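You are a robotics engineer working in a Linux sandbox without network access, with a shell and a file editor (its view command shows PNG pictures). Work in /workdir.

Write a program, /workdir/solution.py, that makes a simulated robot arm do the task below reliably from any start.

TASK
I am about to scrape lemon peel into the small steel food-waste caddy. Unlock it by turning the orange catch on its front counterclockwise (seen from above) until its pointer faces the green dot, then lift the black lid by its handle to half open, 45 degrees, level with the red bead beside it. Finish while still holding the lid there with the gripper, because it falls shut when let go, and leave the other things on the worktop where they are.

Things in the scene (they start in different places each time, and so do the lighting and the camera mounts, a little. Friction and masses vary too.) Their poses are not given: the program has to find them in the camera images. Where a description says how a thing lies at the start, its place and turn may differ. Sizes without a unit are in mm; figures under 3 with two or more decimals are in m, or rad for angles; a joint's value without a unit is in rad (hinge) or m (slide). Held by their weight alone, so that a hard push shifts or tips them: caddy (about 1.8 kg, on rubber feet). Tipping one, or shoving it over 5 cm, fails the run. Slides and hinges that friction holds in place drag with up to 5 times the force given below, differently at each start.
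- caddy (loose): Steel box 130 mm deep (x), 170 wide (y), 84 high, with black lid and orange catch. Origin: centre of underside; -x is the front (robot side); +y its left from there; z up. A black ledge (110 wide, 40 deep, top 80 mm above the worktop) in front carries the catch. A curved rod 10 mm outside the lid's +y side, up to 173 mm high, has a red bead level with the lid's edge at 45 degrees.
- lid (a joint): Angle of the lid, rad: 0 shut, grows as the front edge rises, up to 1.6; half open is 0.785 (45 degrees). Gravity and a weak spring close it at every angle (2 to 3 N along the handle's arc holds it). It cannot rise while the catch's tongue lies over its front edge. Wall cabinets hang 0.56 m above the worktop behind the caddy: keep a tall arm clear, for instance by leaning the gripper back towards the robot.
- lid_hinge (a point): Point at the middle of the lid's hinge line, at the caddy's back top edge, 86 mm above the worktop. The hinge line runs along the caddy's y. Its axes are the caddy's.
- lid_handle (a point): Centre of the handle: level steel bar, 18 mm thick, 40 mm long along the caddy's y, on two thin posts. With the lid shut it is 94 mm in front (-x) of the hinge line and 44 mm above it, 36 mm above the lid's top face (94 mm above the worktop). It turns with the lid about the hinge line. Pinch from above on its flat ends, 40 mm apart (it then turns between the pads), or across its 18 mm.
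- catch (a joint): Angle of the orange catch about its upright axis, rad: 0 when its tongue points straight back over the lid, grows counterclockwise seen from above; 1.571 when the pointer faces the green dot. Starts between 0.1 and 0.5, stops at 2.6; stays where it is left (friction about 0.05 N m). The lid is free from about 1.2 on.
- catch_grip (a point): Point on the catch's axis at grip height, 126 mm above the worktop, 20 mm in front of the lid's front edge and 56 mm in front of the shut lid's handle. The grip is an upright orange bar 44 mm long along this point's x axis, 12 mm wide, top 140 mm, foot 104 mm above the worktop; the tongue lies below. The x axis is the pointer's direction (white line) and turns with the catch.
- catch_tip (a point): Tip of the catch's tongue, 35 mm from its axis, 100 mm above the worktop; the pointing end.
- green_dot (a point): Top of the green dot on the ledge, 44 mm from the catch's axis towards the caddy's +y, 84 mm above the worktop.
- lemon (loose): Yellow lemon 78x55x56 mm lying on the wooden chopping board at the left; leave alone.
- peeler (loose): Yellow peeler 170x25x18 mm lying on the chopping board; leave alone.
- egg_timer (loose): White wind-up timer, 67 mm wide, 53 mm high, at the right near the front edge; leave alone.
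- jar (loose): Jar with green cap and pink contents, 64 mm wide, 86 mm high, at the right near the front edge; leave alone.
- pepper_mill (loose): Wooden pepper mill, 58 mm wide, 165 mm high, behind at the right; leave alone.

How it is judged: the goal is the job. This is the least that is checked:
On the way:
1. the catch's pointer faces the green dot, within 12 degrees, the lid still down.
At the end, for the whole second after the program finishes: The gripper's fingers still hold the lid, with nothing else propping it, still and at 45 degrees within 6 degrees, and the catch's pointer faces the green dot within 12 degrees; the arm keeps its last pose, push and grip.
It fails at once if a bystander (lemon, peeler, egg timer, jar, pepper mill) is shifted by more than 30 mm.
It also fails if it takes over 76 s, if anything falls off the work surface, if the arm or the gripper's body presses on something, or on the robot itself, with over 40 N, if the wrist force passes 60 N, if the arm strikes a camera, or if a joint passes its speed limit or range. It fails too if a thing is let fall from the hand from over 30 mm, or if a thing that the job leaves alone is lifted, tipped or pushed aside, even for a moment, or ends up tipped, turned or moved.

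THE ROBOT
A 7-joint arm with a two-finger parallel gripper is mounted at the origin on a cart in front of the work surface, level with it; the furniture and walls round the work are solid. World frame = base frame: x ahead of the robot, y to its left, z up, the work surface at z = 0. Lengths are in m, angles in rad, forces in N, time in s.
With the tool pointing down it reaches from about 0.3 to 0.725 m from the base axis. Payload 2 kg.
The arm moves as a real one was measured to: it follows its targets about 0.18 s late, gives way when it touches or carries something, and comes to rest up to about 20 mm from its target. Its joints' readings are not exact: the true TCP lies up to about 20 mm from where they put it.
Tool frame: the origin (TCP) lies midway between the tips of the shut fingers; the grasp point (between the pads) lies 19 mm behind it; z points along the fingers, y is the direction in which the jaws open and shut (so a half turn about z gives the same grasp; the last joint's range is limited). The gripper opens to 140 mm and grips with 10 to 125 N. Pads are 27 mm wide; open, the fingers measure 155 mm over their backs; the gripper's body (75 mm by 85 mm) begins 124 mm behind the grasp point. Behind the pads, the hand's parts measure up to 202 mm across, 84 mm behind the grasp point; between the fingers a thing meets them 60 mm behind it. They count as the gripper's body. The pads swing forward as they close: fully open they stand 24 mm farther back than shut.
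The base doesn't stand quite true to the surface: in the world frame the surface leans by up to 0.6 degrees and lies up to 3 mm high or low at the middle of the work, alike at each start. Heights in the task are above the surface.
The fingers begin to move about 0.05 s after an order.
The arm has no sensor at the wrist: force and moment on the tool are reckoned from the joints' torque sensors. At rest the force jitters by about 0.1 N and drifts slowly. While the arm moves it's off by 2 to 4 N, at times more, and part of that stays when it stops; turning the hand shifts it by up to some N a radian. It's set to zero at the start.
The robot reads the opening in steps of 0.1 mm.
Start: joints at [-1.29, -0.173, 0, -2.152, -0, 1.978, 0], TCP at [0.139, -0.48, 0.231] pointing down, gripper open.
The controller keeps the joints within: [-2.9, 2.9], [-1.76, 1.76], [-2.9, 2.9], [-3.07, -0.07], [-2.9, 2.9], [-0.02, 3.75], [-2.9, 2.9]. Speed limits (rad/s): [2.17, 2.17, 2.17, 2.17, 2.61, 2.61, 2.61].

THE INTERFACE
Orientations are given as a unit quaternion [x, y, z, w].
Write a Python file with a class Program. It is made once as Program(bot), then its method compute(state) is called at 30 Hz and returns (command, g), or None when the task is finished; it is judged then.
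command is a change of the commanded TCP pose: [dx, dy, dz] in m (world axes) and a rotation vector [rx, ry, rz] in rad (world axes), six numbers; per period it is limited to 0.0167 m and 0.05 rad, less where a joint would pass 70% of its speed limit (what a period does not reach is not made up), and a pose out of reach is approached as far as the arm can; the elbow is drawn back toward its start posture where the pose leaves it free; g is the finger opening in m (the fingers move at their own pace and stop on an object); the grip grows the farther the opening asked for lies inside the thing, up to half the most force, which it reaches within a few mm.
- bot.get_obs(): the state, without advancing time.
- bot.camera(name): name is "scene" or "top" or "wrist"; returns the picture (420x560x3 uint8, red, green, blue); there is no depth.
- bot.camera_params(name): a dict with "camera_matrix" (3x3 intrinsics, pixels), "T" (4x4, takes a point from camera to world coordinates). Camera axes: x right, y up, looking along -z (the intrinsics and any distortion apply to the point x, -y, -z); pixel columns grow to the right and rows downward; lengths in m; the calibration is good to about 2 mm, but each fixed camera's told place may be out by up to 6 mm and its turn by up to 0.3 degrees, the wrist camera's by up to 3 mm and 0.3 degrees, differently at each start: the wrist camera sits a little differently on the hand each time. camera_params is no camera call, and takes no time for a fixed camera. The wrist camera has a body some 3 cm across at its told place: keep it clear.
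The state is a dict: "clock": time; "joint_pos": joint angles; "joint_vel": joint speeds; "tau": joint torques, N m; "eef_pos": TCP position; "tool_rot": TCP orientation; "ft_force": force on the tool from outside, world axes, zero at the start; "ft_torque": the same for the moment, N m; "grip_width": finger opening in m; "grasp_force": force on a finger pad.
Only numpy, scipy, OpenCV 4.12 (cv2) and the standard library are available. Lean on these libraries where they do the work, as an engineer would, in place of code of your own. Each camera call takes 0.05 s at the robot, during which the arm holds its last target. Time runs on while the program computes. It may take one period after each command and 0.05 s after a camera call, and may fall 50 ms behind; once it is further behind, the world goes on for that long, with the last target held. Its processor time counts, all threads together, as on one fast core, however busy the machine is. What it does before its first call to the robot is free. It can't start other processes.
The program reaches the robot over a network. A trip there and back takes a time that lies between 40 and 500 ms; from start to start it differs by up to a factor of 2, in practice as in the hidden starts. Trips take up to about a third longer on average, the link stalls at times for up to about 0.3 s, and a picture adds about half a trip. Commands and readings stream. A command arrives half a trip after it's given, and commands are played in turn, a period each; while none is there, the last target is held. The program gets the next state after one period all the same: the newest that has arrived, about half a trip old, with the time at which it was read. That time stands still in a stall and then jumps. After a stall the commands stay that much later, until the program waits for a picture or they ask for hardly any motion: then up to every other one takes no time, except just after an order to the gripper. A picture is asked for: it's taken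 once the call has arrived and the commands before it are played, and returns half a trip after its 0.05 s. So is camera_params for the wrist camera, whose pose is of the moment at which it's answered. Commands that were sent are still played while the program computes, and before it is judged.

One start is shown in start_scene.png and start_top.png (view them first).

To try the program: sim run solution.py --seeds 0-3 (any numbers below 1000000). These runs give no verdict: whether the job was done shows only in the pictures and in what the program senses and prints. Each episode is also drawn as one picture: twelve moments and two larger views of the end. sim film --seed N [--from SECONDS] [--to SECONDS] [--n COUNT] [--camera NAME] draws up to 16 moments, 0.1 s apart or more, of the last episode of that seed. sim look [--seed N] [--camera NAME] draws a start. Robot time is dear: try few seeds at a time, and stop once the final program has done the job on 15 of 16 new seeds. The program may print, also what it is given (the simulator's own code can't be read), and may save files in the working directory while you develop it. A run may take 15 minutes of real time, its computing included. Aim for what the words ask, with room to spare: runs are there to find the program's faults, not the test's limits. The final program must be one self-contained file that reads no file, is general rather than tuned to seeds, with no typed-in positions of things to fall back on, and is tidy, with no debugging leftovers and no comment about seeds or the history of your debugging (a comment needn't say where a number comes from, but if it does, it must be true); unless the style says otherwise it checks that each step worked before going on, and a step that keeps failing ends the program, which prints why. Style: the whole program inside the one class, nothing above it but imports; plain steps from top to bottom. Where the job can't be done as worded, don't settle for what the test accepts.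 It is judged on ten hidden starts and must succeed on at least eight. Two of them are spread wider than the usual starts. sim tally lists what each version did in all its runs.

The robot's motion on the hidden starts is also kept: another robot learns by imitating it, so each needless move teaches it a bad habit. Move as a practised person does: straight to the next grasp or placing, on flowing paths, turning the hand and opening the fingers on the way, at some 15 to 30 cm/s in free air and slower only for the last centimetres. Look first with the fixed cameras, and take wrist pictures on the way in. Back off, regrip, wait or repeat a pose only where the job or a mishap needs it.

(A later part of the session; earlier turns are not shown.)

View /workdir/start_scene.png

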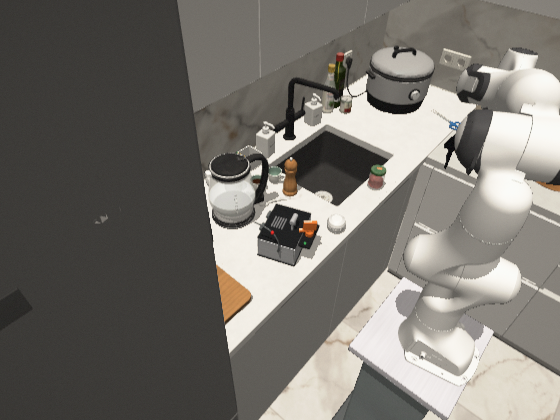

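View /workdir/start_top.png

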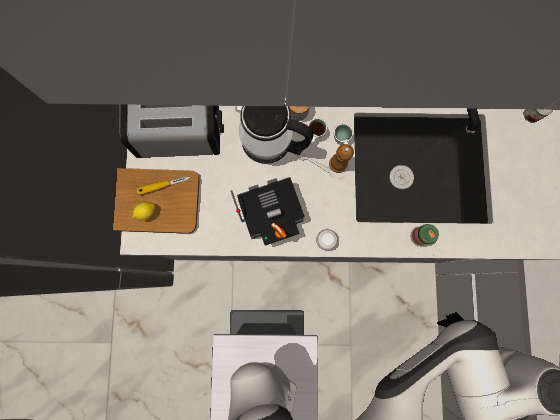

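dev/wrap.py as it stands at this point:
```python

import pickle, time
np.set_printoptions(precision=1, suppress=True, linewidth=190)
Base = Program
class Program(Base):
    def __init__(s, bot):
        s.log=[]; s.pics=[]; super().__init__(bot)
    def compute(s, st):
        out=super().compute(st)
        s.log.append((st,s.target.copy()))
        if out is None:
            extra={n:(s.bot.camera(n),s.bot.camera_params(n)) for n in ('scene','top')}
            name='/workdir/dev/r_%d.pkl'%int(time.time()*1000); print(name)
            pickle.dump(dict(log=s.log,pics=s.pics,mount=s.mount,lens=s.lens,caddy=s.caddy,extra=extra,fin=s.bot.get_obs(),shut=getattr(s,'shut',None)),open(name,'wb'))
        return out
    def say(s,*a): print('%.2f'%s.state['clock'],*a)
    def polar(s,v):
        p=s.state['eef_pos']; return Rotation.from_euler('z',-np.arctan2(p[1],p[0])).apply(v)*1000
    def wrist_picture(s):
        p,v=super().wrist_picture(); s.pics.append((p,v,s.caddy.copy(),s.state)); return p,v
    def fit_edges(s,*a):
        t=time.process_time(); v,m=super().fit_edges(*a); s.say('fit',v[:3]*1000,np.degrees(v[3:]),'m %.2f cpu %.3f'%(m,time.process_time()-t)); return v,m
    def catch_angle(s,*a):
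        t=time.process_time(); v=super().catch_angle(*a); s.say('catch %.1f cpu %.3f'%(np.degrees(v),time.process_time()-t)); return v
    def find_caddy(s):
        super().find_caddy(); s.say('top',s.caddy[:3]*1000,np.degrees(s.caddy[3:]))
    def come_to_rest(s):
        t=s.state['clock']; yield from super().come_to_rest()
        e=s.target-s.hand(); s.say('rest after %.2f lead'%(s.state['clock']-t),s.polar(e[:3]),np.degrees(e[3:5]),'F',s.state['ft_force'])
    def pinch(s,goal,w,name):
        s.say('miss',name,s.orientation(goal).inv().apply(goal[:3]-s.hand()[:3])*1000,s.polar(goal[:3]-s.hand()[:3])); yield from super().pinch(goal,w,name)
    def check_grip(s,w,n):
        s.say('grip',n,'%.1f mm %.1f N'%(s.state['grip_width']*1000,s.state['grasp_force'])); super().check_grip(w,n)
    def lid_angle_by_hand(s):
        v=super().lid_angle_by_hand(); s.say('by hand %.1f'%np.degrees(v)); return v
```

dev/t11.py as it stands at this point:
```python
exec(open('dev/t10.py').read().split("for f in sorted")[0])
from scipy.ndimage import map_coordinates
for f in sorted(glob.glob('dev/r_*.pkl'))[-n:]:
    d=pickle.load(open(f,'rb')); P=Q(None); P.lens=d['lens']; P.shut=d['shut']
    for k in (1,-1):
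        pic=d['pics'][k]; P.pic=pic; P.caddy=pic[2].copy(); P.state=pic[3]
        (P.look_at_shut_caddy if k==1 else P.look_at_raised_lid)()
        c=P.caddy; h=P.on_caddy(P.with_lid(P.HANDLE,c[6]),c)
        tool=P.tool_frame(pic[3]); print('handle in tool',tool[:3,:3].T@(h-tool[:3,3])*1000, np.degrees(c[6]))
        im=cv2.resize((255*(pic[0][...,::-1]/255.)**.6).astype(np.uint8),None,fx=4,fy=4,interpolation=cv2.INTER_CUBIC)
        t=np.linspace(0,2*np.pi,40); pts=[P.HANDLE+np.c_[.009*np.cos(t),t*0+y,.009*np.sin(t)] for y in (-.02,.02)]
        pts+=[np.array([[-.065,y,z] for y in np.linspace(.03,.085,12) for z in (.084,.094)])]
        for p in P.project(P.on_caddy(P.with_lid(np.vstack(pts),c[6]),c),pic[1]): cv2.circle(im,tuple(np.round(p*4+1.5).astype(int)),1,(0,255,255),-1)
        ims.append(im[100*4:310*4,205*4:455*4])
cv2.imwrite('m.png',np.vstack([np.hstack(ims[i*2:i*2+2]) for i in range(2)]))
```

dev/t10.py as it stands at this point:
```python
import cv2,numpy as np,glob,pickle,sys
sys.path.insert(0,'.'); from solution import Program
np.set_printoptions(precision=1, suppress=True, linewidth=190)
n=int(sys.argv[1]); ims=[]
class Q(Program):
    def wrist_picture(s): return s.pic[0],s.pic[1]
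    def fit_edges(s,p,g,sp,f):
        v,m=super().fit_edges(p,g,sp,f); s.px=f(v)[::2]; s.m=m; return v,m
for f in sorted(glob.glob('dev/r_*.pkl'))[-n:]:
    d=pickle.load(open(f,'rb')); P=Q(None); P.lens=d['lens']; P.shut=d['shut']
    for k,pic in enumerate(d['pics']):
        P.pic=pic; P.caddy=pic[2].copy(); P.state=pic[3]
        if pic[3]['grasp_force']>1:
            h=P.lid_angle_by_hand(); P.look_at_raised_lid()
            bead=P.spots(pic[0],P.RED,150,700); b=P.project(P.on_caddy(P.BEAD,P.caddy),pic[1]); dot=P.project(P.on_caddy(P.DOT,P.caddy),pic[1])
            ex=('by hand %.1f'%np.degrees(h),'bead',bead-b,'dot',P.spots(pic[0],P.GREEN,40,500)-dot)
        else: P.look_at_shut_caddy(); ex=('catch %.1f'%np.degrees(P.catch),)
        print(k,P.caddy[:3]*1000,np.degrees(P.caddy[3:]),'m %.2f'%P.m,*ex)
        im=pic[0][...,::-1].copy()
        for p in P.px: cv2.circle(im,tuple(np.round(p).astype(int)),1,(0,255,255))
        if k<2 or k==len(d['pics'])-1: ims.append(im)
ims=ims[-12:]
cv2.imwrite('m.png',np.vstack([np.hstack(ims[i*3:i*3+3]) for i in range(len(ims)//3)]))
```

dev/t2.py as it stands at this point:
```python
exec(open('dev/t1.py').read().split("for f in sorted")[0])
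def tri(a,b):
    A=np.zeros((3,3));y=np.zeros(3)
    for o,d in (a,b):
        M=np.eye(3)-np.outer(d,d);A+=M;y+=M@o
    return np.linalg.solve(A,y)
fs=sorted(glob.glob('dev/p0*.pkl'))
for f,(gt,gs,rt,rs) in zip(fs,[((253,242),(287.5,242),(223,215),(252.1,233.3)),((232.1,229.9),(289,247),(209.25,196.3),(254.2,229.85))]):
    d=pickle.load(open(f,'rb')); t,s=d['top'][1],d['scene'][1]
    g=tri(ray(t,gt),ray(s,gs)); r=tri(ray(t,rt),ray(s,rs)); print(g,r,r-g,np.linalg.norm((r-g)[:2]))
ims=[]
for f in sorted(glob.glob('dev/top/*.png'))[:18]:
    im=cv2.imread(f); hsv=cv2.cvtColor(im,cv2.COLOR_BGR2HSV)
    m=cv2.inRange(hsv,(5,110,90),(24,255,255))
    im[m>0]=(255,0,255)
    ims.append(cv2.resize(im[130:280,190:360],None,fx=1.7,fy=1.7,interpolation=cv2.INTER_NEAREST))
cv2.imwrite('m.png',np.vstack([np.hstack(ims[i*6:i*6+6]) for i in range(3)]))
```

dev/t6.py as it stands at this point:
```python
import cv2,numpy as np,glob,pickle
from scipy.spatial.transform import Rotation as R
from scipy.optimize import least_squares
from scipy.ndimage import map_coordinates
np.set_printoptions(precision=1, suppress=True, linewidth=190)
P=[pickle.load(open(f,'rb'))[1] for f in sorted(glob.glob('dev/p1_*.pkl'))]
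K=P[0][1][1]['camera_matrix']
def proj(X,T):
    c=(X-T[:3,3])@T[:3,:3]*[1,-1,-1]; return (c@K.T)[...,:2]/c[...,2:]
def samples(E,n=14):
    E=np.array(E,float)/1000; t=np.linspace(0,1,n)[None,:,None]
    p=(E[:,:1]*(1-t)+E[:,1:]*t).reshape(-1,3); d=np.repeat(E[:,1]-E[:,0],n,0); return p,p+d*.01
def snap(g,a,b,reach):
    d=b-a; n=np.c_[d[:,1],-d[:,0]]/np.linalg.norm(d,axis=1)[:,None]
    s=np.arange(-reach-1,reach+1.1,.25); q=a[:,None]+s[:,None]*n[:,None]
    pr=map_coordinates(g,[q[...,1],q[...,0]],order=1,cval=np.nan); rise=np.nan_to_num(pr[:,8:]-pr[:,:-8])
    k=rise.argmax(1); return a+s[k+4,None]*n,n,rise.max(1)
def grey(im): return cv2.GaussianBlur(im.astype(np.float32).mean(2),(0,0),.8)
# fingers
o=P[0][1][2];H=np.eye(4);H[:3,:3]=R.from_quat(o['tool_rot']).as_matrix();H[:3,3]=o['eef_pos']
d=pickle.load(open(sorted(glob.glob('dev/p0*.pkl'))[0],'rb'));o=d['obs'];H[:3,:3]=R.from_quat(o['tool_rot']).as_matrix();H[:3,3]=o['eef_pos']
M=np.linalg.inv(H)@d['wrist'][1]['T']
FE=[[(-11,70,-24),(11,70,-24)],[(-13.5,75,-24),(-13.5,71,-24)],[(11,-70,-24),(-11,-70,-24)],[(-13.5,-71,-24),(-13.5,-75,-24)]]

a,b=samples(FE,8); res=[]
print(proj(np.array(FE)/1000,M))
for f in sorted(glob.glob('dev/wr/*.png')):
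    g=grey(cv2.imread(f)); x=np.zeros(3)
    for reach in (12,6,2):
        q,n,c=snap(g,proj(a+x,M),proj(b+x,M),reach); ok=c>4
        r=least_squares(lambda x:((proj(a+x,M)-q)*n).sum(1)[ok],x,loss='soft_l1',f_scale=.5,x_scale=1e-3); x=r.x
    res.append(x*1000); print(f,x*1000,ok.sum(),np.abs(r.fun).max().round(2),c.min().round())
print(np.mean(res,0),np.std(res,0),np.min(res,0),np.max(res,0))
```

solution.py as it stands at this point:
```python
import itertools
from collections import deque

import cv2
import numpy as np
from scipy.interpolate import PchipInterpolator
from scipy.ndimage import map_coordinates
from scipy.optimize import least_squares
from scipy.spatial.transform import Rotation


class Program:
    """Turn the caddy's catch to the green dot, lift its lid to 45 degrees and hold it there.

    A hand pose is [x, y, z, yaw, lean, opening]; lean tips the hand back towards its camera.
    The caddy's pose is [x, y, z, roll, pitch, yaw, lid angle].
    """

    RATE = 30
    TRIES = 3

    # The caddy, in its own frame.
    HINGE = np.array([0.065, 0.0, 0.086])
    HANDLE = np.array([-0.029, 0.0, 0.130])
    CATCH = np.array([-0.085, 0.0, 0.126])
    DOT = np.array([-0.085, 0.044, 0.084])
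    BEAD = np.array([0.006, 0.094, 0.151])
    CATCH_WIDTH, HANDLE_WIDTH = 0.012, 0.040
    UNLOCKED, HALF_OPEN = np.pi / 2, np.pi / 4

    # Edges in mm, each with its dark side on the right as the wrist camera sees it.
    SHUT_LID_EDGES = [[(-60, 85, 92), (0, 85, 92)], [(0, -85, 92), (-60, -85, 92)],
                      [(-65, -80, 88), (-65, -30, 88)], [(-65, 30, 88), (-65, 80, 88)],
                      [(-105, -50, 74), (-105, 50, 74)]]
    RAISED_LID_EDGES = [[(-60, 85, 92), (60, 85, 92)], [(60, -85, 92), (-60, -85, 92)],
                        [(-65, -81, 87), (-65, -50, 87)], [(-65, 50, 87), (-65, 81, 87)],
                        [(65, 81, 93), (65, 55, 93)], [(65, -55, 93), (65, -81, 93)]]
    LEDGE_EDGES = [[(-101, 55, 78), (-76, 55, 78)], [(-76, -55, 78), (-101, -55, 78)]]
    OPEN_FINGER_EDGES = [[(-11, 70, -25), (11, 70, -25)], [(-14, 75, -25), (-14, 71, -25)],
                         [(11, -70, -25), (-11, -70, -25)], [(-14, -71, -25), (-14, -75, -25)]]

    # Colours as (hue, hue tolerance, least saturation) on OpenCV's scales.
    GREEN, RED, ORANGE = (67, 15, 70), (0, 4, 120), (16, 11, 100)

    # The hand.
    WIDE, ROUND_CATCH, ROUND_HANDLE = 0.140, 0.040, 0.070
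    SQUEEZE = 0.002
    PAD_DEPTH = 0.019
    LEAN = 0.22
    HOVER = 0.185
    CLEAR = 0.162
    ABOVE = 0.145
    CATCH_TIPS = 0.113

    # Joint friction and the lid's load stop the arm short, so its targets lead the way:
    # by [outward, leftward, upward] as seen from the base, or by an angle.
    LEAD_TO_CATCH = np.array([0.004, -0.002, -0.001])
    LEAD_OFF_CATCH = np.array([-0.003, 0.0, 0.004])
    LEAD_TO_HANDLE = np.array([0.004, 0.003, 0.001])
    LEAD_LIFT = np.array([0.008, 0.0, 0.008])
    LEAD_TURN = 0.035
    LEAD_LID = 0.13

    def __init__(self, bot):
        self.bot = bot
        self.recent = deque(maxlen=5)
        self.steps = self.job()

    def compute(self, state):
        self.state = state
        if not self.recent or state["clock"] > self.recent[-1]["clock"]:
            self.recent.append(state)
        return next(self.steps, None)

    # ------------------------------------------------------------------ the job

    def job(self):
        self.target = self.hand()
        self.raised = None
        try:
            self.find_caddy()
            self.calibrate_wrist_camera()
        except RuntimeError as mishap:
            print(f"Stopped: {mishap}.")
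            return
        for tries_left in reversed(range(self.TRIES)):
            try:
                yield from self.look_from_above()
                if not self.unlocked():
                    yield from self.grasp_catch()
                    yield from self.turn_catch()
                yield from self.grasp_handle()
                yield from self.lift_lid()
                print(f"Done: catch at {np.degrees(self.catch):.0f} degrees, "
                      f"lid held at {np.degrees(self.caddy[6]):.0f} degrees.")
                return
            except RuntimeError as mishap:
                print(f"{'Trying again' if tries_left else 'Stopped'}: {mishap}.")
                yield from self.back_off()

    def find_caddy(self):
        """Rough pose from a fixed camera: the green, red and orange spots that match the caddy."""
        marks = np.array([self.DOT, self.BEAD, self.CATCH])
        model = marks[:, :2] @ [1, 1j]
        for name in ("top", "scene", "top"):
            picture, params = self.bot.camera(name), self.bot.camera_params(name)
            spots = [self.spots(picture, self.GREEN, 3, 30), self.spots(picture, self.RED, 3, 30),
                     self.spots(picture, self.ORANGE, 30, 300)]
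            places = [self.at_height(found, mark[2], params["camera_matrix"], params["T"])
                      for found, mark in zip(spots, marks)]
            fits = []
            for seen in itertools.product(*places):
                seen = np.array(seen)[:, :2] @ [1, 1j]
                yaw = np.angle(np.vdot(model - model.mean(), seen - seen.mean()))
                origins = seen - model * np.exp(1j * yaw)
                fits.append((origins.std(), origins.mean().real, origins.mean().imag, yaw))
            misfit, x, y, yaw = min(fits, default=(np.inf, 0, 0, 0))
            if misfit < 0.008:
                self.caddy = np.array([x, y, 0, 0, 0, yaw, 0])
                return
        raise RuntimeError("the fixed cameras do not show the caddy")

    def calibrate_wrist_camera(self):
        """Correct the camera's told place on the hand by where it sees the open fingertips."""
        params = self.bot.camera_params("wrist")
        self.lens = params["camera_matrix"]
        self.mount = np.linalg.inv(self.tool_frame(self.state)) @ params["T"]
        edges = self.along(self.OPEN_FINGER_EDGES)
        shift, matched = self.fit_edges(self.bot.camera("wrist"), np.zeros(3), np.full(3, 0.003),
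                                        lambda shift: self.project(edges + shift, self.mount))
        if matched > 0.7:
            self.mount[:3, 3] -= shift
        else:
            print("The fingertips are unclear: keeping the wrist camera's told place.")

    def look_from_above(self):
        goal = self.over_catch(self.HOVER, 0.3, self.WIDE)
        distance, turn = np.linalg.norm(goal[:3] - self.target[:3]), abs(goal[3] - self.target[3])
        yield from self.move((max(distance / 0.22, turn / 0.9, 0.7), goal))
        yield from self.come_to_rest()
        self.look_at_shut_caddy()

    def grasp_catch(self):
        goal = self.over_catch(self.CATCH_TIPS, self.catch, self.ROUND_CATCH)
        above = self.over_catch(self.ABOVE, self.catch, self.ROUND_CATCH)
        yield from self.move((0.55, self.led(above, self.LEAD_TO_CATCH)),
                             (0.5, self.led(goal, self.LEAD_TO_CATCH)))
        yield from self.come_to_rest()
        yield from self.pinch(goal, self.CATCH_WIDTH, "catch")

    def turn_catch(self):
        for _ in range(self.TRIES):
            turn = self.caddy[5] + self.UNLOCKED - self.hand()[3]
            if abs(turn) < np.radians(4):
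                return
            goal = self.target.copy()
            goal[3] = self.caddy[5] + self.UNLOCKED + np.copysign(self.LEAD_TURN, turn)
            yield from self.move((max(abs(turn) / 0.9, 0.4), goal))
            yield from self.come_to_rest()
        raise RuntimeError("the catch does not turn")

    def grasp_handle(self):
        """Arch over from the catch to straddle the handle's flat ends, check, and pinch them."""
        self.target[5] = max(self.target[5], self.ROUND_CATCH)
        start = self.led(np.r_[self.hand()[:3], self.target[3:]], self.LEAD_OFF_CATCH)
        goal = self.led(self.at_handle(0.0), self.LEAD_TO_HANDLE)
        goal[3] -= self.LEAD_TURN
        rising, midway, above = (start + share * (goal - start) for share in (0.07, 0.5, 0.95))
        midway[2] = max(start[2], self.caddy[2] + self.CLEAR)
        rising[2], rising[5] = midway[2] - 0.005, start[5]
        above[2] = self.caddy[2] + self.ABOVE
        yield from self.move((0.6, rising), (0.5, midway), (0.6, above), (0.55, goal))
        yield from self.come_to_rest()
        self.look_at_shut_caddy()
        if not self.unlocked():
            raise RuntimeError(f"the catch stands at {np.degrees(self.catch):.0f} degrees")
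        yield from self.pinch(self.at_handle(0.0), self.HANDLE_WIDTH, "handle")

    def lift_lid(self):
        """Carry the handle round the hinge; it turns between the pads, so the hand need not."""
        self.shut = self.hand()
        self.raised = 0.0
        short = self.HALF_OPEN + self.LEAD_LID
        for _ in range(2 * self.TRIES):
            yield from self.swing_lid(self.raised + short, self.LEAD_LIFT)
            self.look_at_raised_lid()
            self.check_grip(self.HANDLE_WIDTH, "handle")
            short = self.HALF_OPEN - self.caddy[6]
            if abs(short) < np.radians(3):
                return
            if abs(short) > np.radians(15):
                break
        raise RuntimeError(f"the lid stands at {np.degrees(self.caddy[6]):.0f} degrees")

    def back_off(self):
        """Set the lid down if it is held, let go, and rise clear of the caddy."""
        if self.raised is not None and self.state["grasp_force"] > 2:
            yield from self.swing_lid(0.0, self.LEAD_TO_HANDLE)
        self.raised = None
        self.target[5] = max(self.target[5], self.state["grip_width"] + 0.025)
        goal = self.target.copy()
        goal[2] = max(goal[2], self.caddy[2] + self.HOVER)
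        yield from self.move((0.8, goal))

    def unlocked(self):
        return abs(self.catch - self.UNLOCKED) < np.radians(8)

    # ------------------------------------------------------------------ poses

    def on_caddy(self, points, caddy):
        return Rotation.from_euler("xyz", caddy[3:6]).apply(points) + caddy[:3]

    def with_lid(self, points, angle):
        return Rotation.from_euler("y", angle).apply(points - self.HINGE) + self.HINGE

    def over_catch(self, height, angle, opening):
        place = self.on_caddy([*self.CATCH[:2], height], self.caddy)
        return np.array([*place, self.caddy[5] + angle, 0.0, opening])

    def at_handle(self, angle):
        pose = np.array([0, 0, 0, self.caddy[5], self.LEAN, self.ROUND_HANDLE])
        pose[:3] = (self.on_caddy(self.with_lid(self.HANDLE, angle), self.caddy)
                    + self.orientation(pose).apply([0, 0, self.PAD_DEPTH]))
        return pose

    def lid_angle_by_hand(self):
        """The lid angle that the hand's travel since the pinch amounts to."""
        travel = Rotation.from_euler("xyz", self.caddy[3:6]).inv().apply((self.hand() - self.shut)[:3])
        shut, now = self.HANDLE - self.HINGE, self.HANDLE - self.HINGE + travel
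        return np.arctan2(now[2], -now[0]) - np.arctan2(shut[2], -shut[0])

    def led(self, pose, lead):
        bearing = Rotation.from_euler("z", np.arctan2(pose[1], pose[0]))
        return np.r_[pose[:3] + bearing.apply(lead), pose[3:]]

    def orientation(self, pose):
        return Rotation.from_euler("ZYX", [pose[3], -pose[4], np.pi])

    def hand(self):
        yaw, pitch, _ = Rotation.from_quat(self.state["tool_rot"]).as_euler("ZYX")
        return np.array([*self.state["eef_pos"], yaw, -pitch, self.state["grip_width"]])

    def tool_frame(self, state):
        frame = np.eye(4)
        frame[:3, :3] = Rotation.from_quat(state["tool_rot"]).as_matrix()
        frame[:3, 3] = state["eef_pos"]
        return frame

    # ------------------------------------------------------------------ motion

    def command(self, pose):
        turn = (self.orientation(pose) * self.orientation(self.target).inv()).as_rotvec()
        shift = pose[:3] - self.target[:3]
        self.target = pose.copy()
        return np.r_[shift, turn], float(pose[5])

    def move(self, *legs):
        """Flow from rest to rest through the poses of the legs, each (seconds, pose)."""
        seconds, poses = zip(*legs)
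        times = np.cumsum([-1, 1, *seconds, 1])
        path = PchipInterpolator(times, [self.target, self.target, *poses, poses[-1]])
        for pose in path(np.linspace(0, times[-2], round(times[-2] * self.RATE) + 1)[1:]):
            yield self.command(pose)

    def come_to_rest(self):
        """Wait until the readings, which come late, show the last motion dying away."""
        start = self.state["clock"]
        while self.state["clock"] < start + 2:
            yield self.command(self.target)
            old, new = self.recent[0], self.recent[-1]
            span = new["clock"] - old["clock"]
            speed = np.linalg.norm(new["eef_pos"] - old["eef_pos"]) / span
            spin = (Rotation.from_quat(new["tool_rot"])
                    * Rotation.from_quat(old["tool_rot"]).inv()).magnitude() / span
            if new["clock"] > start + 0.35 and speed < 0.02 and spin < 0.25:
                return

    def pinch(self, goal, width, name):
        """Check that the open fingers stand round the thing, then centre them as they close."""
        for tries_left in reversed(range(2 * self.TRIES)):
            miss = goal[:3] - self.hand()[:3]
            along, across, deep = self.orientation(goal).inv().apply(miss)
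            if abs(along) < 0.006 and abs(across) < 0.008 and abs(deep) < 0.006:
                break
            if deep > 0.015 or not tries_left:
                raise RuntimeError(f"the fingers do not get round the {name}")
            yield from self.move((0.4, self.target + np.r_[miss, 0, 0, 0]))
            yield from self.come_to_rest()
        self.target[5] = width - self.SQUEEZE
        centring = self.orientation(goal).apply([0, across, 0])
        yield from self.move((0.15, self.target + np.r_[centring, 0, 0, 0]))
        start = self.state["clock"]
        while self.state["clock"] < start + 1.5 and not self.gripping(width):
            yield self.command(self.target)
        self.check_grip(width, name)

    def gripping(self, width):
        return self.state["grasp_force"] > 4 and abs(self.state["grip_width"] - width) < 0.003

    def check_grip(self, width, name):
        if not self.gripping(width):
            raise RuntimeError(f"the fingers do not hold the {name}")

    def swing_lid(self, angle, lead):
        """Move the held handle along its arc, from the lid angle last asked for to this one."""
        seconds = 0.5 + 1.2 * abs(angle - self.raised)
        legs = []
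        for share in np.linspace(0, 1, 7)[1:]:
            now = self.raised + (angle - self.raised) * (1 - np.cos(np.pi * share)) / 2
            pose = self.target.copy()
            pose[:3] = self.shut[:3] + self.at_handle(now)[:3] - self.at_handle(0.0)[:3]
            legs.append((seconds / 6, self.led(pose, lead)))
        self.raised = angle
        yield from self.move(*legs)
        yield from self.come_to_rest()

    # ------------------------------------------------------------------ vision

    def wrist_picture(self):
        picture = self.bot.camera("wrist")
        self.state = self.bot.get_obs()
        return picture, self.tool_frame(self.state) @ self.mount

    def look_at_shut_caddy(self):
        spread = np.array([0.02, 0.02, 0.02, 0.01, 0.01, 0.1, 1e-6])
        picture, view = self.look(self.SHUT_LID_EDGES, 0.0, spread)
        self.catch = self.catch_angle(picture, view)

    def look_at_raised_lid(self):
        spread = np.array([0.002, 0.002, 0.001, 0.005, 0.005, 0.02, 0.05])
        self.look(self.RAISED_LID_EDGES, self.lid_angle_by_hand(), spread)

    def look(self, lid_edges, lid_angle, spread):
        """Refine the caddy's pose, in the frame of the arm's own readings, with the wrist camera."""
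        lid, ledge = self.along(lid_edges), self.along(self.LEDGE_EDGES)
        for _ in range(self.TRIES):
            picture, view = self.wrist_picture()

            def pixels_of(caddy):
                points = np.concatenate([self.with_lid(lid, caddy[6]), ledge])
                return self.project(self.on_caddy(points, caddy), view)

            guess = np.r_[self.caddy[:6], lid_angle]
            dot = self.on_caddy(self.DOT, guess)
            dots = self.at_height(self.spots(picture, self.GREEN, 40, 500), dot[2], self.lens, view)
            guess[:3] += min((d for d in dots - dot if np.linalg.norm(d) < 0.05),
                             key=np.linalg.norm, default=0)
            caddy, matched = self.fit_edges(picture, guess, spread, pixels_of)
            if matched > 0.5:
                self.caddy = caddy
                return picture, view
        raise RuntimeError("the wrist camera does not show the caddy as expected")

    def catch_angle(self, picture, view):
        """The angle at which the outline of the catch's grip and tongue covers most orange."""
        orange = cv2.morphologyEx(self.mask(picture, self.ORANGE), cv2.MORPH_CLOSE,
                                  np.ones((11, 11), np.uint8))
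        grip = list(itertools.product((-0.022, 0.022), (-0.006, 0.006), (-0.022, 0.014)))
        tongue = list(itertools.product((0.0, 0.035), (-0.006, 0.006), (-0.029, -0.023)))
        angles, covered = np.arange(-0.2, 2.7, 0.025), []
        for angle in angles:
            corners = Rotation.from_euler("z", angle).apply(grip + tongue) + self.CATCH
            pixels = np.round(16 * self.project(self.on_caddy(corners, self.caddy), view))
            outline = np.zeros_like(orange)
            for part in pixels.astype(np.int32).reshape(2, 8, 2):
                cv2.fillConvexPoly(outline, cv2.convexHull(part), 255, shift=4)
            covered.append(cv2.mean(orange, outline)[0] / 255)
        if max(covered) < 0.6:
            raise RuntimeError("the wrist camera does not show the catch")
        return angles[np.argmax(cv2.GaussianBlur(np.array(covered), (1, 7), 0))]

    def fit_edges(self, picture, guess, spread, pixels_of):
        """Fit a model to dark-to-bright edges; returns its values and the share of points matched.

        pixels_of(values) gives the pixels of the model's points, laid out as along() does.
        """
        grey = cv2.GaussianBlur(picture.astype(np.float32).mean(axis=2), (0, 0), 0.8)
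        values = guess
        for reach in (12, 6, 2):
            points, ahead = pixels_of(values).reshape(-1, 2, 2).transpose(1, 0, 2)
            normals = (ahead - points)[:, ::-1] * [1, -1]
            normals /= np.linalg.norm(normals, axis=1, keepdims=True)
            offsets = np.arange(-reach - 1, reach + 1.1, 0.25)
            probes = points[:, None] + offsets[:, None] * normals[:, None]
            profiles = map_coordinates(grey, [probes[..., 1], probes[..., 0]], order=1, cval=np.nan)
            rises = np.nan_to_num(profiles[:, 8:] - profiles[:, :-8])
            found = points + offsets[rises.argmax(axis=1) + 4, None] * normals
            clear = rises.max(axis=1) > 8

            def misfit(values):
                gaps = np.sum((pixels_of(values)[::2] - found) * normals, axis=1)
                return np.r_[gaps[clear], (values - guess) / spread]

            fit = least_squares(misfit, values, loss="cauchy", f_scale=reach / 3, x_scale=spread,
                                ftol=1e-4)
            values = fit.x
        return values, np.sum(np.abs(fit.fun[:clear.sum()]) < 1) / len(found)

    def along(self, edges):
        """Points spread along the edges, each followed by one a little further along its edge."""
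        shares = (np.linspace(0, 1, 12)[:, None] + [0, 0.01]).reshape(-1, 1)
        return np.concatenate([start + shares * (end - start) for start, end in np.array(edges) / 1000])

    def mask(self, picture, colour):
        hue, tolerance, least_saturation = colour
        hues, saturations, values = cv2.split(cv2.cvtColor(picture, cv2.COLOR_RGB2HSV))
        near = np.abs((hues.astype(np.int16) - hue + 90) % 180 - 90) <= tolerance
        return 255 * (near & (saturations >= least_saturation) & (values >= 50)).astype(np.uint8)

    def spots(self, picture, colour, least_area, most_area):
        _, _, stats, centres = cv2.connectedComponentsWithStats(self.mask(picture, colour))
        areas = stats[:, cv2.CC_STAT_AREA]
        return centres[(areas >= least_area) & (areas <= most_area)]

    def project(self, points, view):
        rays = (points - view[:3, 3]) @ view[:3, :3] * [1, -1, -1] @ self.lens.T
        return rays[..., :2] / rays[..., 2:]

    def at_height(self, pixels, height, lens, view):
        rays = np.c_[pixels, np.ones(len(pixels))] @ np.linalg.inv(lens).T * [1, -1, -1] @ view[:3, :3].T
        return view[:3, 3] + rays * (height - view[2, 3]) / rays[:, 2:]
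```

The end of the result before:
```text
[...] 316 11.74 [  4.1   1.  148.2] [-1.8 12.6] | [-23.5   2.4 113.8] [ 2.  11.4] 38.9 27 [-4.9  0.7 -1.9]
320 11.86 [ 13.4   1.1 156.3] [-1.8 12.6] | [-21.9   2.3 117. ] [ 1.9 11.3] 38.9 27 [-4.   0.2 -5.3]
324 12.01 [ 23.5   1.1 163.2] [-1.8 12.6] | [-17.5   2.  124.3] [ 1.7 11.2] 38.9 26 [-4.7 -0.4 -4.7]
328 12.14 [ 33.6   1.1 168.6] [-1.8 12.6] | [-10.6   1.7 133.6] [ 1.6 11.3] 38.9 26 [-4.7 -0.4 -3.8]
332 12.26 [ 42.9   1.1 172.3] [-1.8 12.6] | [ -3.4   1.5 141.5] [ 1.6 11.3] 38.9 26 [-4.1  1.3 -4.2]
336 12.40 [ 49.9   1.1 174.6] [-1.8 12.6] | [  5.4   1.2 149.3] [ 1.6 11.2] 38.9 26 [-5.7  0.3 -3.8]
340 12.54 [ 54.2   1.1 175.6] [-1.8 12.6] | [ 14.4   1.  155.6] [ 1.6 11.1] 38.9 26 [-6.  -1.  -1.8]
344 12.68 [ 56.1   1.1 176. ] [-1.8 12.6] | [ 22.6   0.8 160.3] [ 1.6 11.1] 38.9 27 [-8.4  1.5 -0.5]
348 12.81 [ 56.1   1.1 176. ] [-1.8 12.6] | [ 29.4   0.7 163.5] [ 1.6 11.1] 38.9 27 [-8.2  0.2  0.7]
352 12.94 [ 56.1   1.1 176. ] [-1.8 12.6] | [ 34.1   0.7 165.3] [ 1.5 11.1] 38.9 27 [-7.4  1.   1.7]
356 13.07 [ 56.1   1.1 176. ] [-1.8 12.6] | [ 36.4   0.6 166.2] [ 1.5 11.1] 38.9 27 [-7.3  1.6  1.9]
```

```bash
cd /workdir; python3 - <<'E'
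s=open('solution.py').read()
def rep(a,b):
    global s
    assert s.count(a)==1,a
    s=s.replace(a,b)
def between(a,b,new):
    global s
    i=s.index(a); j=s.index(b); s=s[:i]+new+s[j:]
rep("    TRIES = 3\n","    TRIES = 3\n    TOP_SPEED, TOP_SPIN = 0.32, 1.4\n")
between("    def move(self","    def come_to_rest",'''    def move(self, *legs):
        """Flow from rest to rest through the legs, each (seconds, pose), slower if too fast."""
        seconds, poses = zip(*legs)
        times = np.cumsum([-1, 1, *seconds, 1])
        path = PchipInterpolator(times, [self.target, self.target, *poses, poses[-1]])
        end = times[-2]
        rates = path(np.linspace(0, end, 50), nu=1)
        stretch = max(1, np.linalg.norm(rates[:, :3], axis=1).max() / self.TOP_SPEED,
                      np.linalg.norm(rates[:, 3:5], axis=1).max() / self.TOP_SPIN)
        for pose in path(np.linspace(0, end, round(end * stretch * self.RATE) + 1)[1:]):
            yield self.command(pose)

''')
rep('''        goal = self.over_catch(self.HOVER, 0.3, self.WIDE)
        distance, turn = np.linalg.norm(goal[:3] - self.target[:3]), abs(goal[3] - self.target[3])
        yield from self.move((max(distance / 0.22, turn / 0.9, 0.7), goal))
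''','''        yield from self.move((0.7, self.over_catch(self.HOVER, self.USUAL_CATCH, self.WIDE)))
''')
rep("    UNLOCKED, HALF_OPEN = np.pi / 2, np.pi / 4","    USUAL_CATCH, UNLOCKED, HALF_OPEN = 0.3, np.pi / 2, np.pi / 4")
rep("self.move((max(abs(turn) / 0.9, 0.4), goal))","self.move((0.4, goal))")
rep('''        rising, midway, above = (start + share * (goal - start) for share in (0.07, 0.5, 0.95))
        midway[2] = max(start[2], self.caddy[2] + self.CLEAR)
        rising[2], rising[5] = midway[2] - 0.005, start[5]
        above[2] = self.caddy[2] + self.ABOVE
        yield from self.move((0.6, rising), (0.5, midway), (0.6, above), (0.55, goal))
''','''        # Shares of the way from start to goal; the heights are set after.
        rising = start + (goal - start) * [0.07, 0.07, 0, 0.15, 0.15, 0]
        midway = start + (goal - start) * [0.55, 0.55, 0, 0.52, 0.52, 0.6]
        above = start + (goal - start) * [0.95, 0.95, 0, 0.9, 0.9, 1]
        midway[2] = max(start[2], self.caddy[2] + self.CLEAR)
        rising[2], above[2] = midway[2] - 0.005, self.caddy[2] + self.ABOVE
        yield from self.move((0.6, rising), (0.5, midway), (0.55, above), (0.55, goal))
''')
rep('''        self.target[5] = width - self.SQUEEZE
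        centring = self.orientation(goal).apply([0, across, 0])
        yield from self.move((0.15, self.target + np.r_[centring, 0, 0, 0]))
''','''        centred = self.target[:3] + self.orientation(goal).apply([0, across, 0])
        yield from self.move((0.35, np.r_[centred, self.target[3:5], width - self.SQUEEZE]))
''')
between("    def look_at_shut_caddy","    def catch_angle",'''    def look_at_shut_caddy(self):
        spread = np.array([0.02, 0.02, 0.02, 0.01, 0.01, 0.1, 1e-6])
        picture, view = self.look(self.SHUT_LID_EDGES, 0.0, spread, self.DOT, self.GREEN)
        self.catch = self.catch_angle(picture, view)

    def look_at_raised_lid(self):
        spread = np.array([0.003, 0.003, 0.001, 0.003, 0.003, 0.02, 0.1])
        self.look(self.RAISED_LID_EDGES, self.lid_angle_by_hand(), spread, self.BEAD, self.RED)

    def look(self, lid_edges, lid_angle, spread, mark, colour):
        """Refine the caddy's pose, in the frame of the arm's own readings, with the wrist camera.

        The coloured mark places the caddy roughly; the edges of lid and ledge place it finely.
        """
        lid, ledge = self.along(lid_edges), self.along(self.LEDGE_EDGES)
        for _ in range(self.TRIES):
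            picture, view = self.wrist_picture()

            def pixels_of(caddy):
                points = np.concatenate([self.with_lid(lid, caddy[6]), ledge])
                return self.project(self.on_caddy(points, caddy), view)

            guess = np.r_[self.caddy[:6], lid_angle]
            expected = self.on_caddy(mark, guess)
            seen = self.at_height(self.spots(picture, colour, 40, 700), expected[2], self.lens, view)
            guess[:3] += min((shift for shift in seen - expected if np.linalg.norm(shift) < 0.05),
                             key=np.linalg.norm, default=0)
            caddy, matched = self.fit_edges(picture, guess, spread, pixels_of)
            # Edges 0 and 1 are the lid's sides, 2 and 3 its front.
            if matched.mean() > 0.5 and matched[:2].max() > 0.5 and matched[2:4].mean() > 0.5:
                self.caddy = caddy
                return picture, view
        raise RuntimeError("the wrist camera does not show the caddy as expected")

''')
rep("if matched > 0.7:","if matched.min() > 0.5:")
rep('''"""Fit a model to dark-to-bright edges; returns its values and the share of points matched.''','''"""Fit a model to dark-to-bright edges; returns its values and each edge's matched share.''')
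rep("for reach in (12, 6, 2):","for reach in (20, 8, 2):")
rep('''            def misfit(values):
                gaps = np.sum((pixels_of(values)[::2] - found) * normals, axis=1)
                return np.r_[gaps[clear], (values - guess) / spread]

            fit = least_squares(misfit, values, loss="cauchy", f_scale=reach / 3, x_scale=spread,
                                ftol=1e-4)
            values = fit.x
        return values, np.sum(np.abs(fit.fun[:clear.sum()]) < 1) / len(found)
''','''            def gaps(values):
                return np.sum((pixels_of(values)[::2] - found) * normals, axis=1)

            values = least_squares(lambda v: np.r_[gaps(v)[clear], (v - guess) / spread], values,
                                   loss="cauchy", f_scale=reach / 3, x_scale=spread, ftol=1e-4).x
        matched = clear & (np.abs(gaps(values)) < 1.2)
        return values, matched.reshape(-1, self.EDGE_POINTS).mean(axis=1)
''')
rep("np.linspace(0, 1, 12)[:, None] +","np.linspace(0, 1, self.EDGE_POINTS)[:, None] +")
rep("\n    # Colours as","    EDGE_POINTS = 12\n\n    # Colours as")
open('solution.py','w').write(s)
w=open('dev/wrap.py').read()
w=w.replace("'m %.2f cpu %.3f'%(m,time.process_time()-t)","'m %.2f'%m.mean(),m,'cpu %.3f'%(time.process_time()-t)")
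open('dev/wrap.py','w').write(w)
w=open('dev/t10.py').read().replace("'m %.2f'%P.m","'m %.2f'%P.m.mean(),P.m"); open('dev/t10.py','w').write(w)
E
python3 dev/t10.py 6
cat > dev/t13.py <<'E'
exec(open('dev/t10.py').read().split("for f in sorted")[0])
rng=np.random.default_rng(0); res={0:[],1:[],2:[]}
for f in sorted(glob.glob('dev/r_*.pkl'))[-n:]:
    d=pickle.load(open(f,'rb')); P=Q(None); P.lens=d['lens']; P.shut=d['shut']; P.TRIES=1
    for k,pic in enumerate(d['pics'][:3]):
        P.pic=pic; P.state=pic[3]
        for t in range(13):
            P.caddy=pic[2].copy(); u=rng.uniform(-1,1,7)*(t>0)
            P.caddy+=u*([.015,.015,.015,0,0,.06,0],[.008,.008,.004,0,0,.04,0],[.005,.005,.002,0,0,.03,0])[k]
            P.shut=d['shut']+u[6]*np.array([np.cos(P.caddy[5]),np.sin(P.caddy[5]),.36,0,0,0])*.007
            try: (P.look_at_raised_lid if k==2 else P.look_at_shut_caddy)()
            except RuntimeError: res[k].append([np.nan]*5); continue
            v=np.r_[P.on_caddy(P.CATCH,P.caddy)*1000,np.degrees(P.caddy[5]),np.degrees(P.caddy[6] if k==2 else P.catch)]
            if t==0: v0=v
            res[k].append(v-v0)
for k,r in res.items():
    r=np.abs(r); print(k,'rejected',np.isnan(r[:,0]).sum(),'of',len(r),'max dev',np.nanmax(r,0),'90%',np.nanpercentile(r,90,axis=0))
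# fingers
d=pickle.load(open(sorted(glob.glob('dev/p0*.pkl'))[0],'rb'))
class B:
    def camera_params(s,n): return d['wrist'][1]
    def camera(s,n): return s.im
b=B(); P=Q(b); P.state=d['obs']; M=np.linalg.inv(P.tool_frame(d['obs']))@d['wrist'][1]['T']; o=[]
for f in sorted(glob.glob('dev/wr/*.png')):
    b.im=cv2.imread(f)[...,::-1].copy(); P.calibrate_wrist_camera(); o.append((M-P.mount)[:3,3]*1000)
print(np.mean(o,0),np.min(o,0),np.max(o,0))
E
python3 dev/t13.py 6
```

```text
0 [550.6  31.6   7.7] [-0.3  0.3 21.1  0. ] m 0.88 [1.  0.3 1.  1.  0.9 0.9 1. ] catch 11.5
1 [550.7  33.9   7.2] [-1.2 -0.1 21.   0. ] m 0.90 [0.9 0.9 1.  1.  0.5 1.  1. ] catch 90.2
2 [552.8  33.2   7.6] [-1.1 -1.  20.9 37.6] m 0.95 [1.  1.  1.  0.8 1.  0.8 1.  1. ] by hand 38.7 bead [[0.1 1.6]] dot [[ 0.3 -0.5]]
0 [556.7  44.8   8.8] [-0.1  0.1  4.8  0. ] m 0.80 [1.  0.1 1.  1.  0.6 1.  0.9] catch 20.1
1 [556.3  47.2   7.9] [-0.5 -0.3  4.6  0. ] m 0.89 [0.9 1.  1.  1.  0.5 0.9 0.9] catch 91.7
2 [559.4  43.7   8.3] [-0.5 -1.1  4.9 37.5] m 0.96 [1.  1.  1.  0.8 1.  0.8 1.  1. ] by hand 38.9 bead [[0.  1.1]] dot [[ 0.3 -0.4]]
0 [531.7  23.3   7.6] [-0.4  0.1 11.4  0. ] m 0.85 [1.  0.6 1.  1.  0.5 0.9 0.9] catch 22.9
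1 [531.6  27.    7.5] [-0.6 -0.2 11.3  0. ] m 0.89 [0.9 1.  1.  1.  0.4 0.9 1. ] catch 91.7
2 [533.7  24.9   8.1] [-0.7 -1.  11.2 44.9] m 0.91 [1.  1.  1.  1.  1.  1.  0.7 0.6] by hand 46.2 bead [[-0.8  1.1]] dot [[ 0.1 -0.8]]
0 [555.6  10.3   7.7] [-1.3  0.3 44.7  0. ] m 0.85 [1.  0.3 1.  1.  0.8 0.9 0.9] catch 24.4
1 [554.3  13.4   6.9] [-1.4  0.3 44.8  0. ] m 0.89 [0.9 0.9 1.  1.  0.5 1.  0.9] catch 90.2
2 [556.7  13.    7.8] [-1.4 -0.6 44.8 44.5] m 0.79 [1.  0.4 1.  1.  1.  0.8 0.7 0.5] by hand 46.2 bead [[-0.4  2.2]] dot [[ 0.4 -0.7]]
0 [540.  -51.5   8.4] [  0.   -0.  -45.5   0. ] m 0.99 [0.9 1.  1.  1.  1.  1.  1. ] catch 14.3
1 [541.5 -49.2   7.7] [  0.3  -0.3 -45.    0. ] m 0.87 [1.  0.9 0.9 1.  0.4 0.9 0.9] catch 90.2
2 [543.3 -52.4   7.9] [  0.3  -1.4 -45.2  45.6] m 0.86 [0.9 1.  1.  1.  1.  1.  0.5 0.5] by hand 48.3 bead [[0.3 2.3]] dot [[0.4 0.4]]
0 [ 568.  -146.1    7.8] [ -0.    0.  -31.5   0. ] m 0.86 [1.  0.3 1.  1.  0.8 0.9 1. ] catch 22.9
1 [ 569.1 -142.6    7.7] [ -0.1  -0.5 -31.3   0. ] m 0.92 [1.  1.  1.  1.  0.6 0.9 0.9] catch 91.7
2 [ 570.3 -145.9    8.1] [ -0.2  -1.4 -31.3  44.8] m 0.90 [1.  1.  1.  1.  1.  1.  0.6 0.6] by hand 46.6 bead [[0.5 2. ]] dot [[ 0.7 -0.7]]
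0 rejected 0 of 78 max dev [0.1 0.1 0.2 0.  1.4] 90% [0.1 0.1 0.1 0.  0.4]
1 rejected 0 of 78 max dev [0.1 0.1 0.1 0.  0. ] 90% [0.  0.  0.1 0.  0. ]
2 rejected 6 of 78 max dev [0.1 0.1 0.7 0.  0.2] 90% [0.1 0.1 0.3 0.  0.1]
[-0.  -0.1 -0. ] [-2.9 -2.8 -1.8] [3.  1.7 2.6]
```

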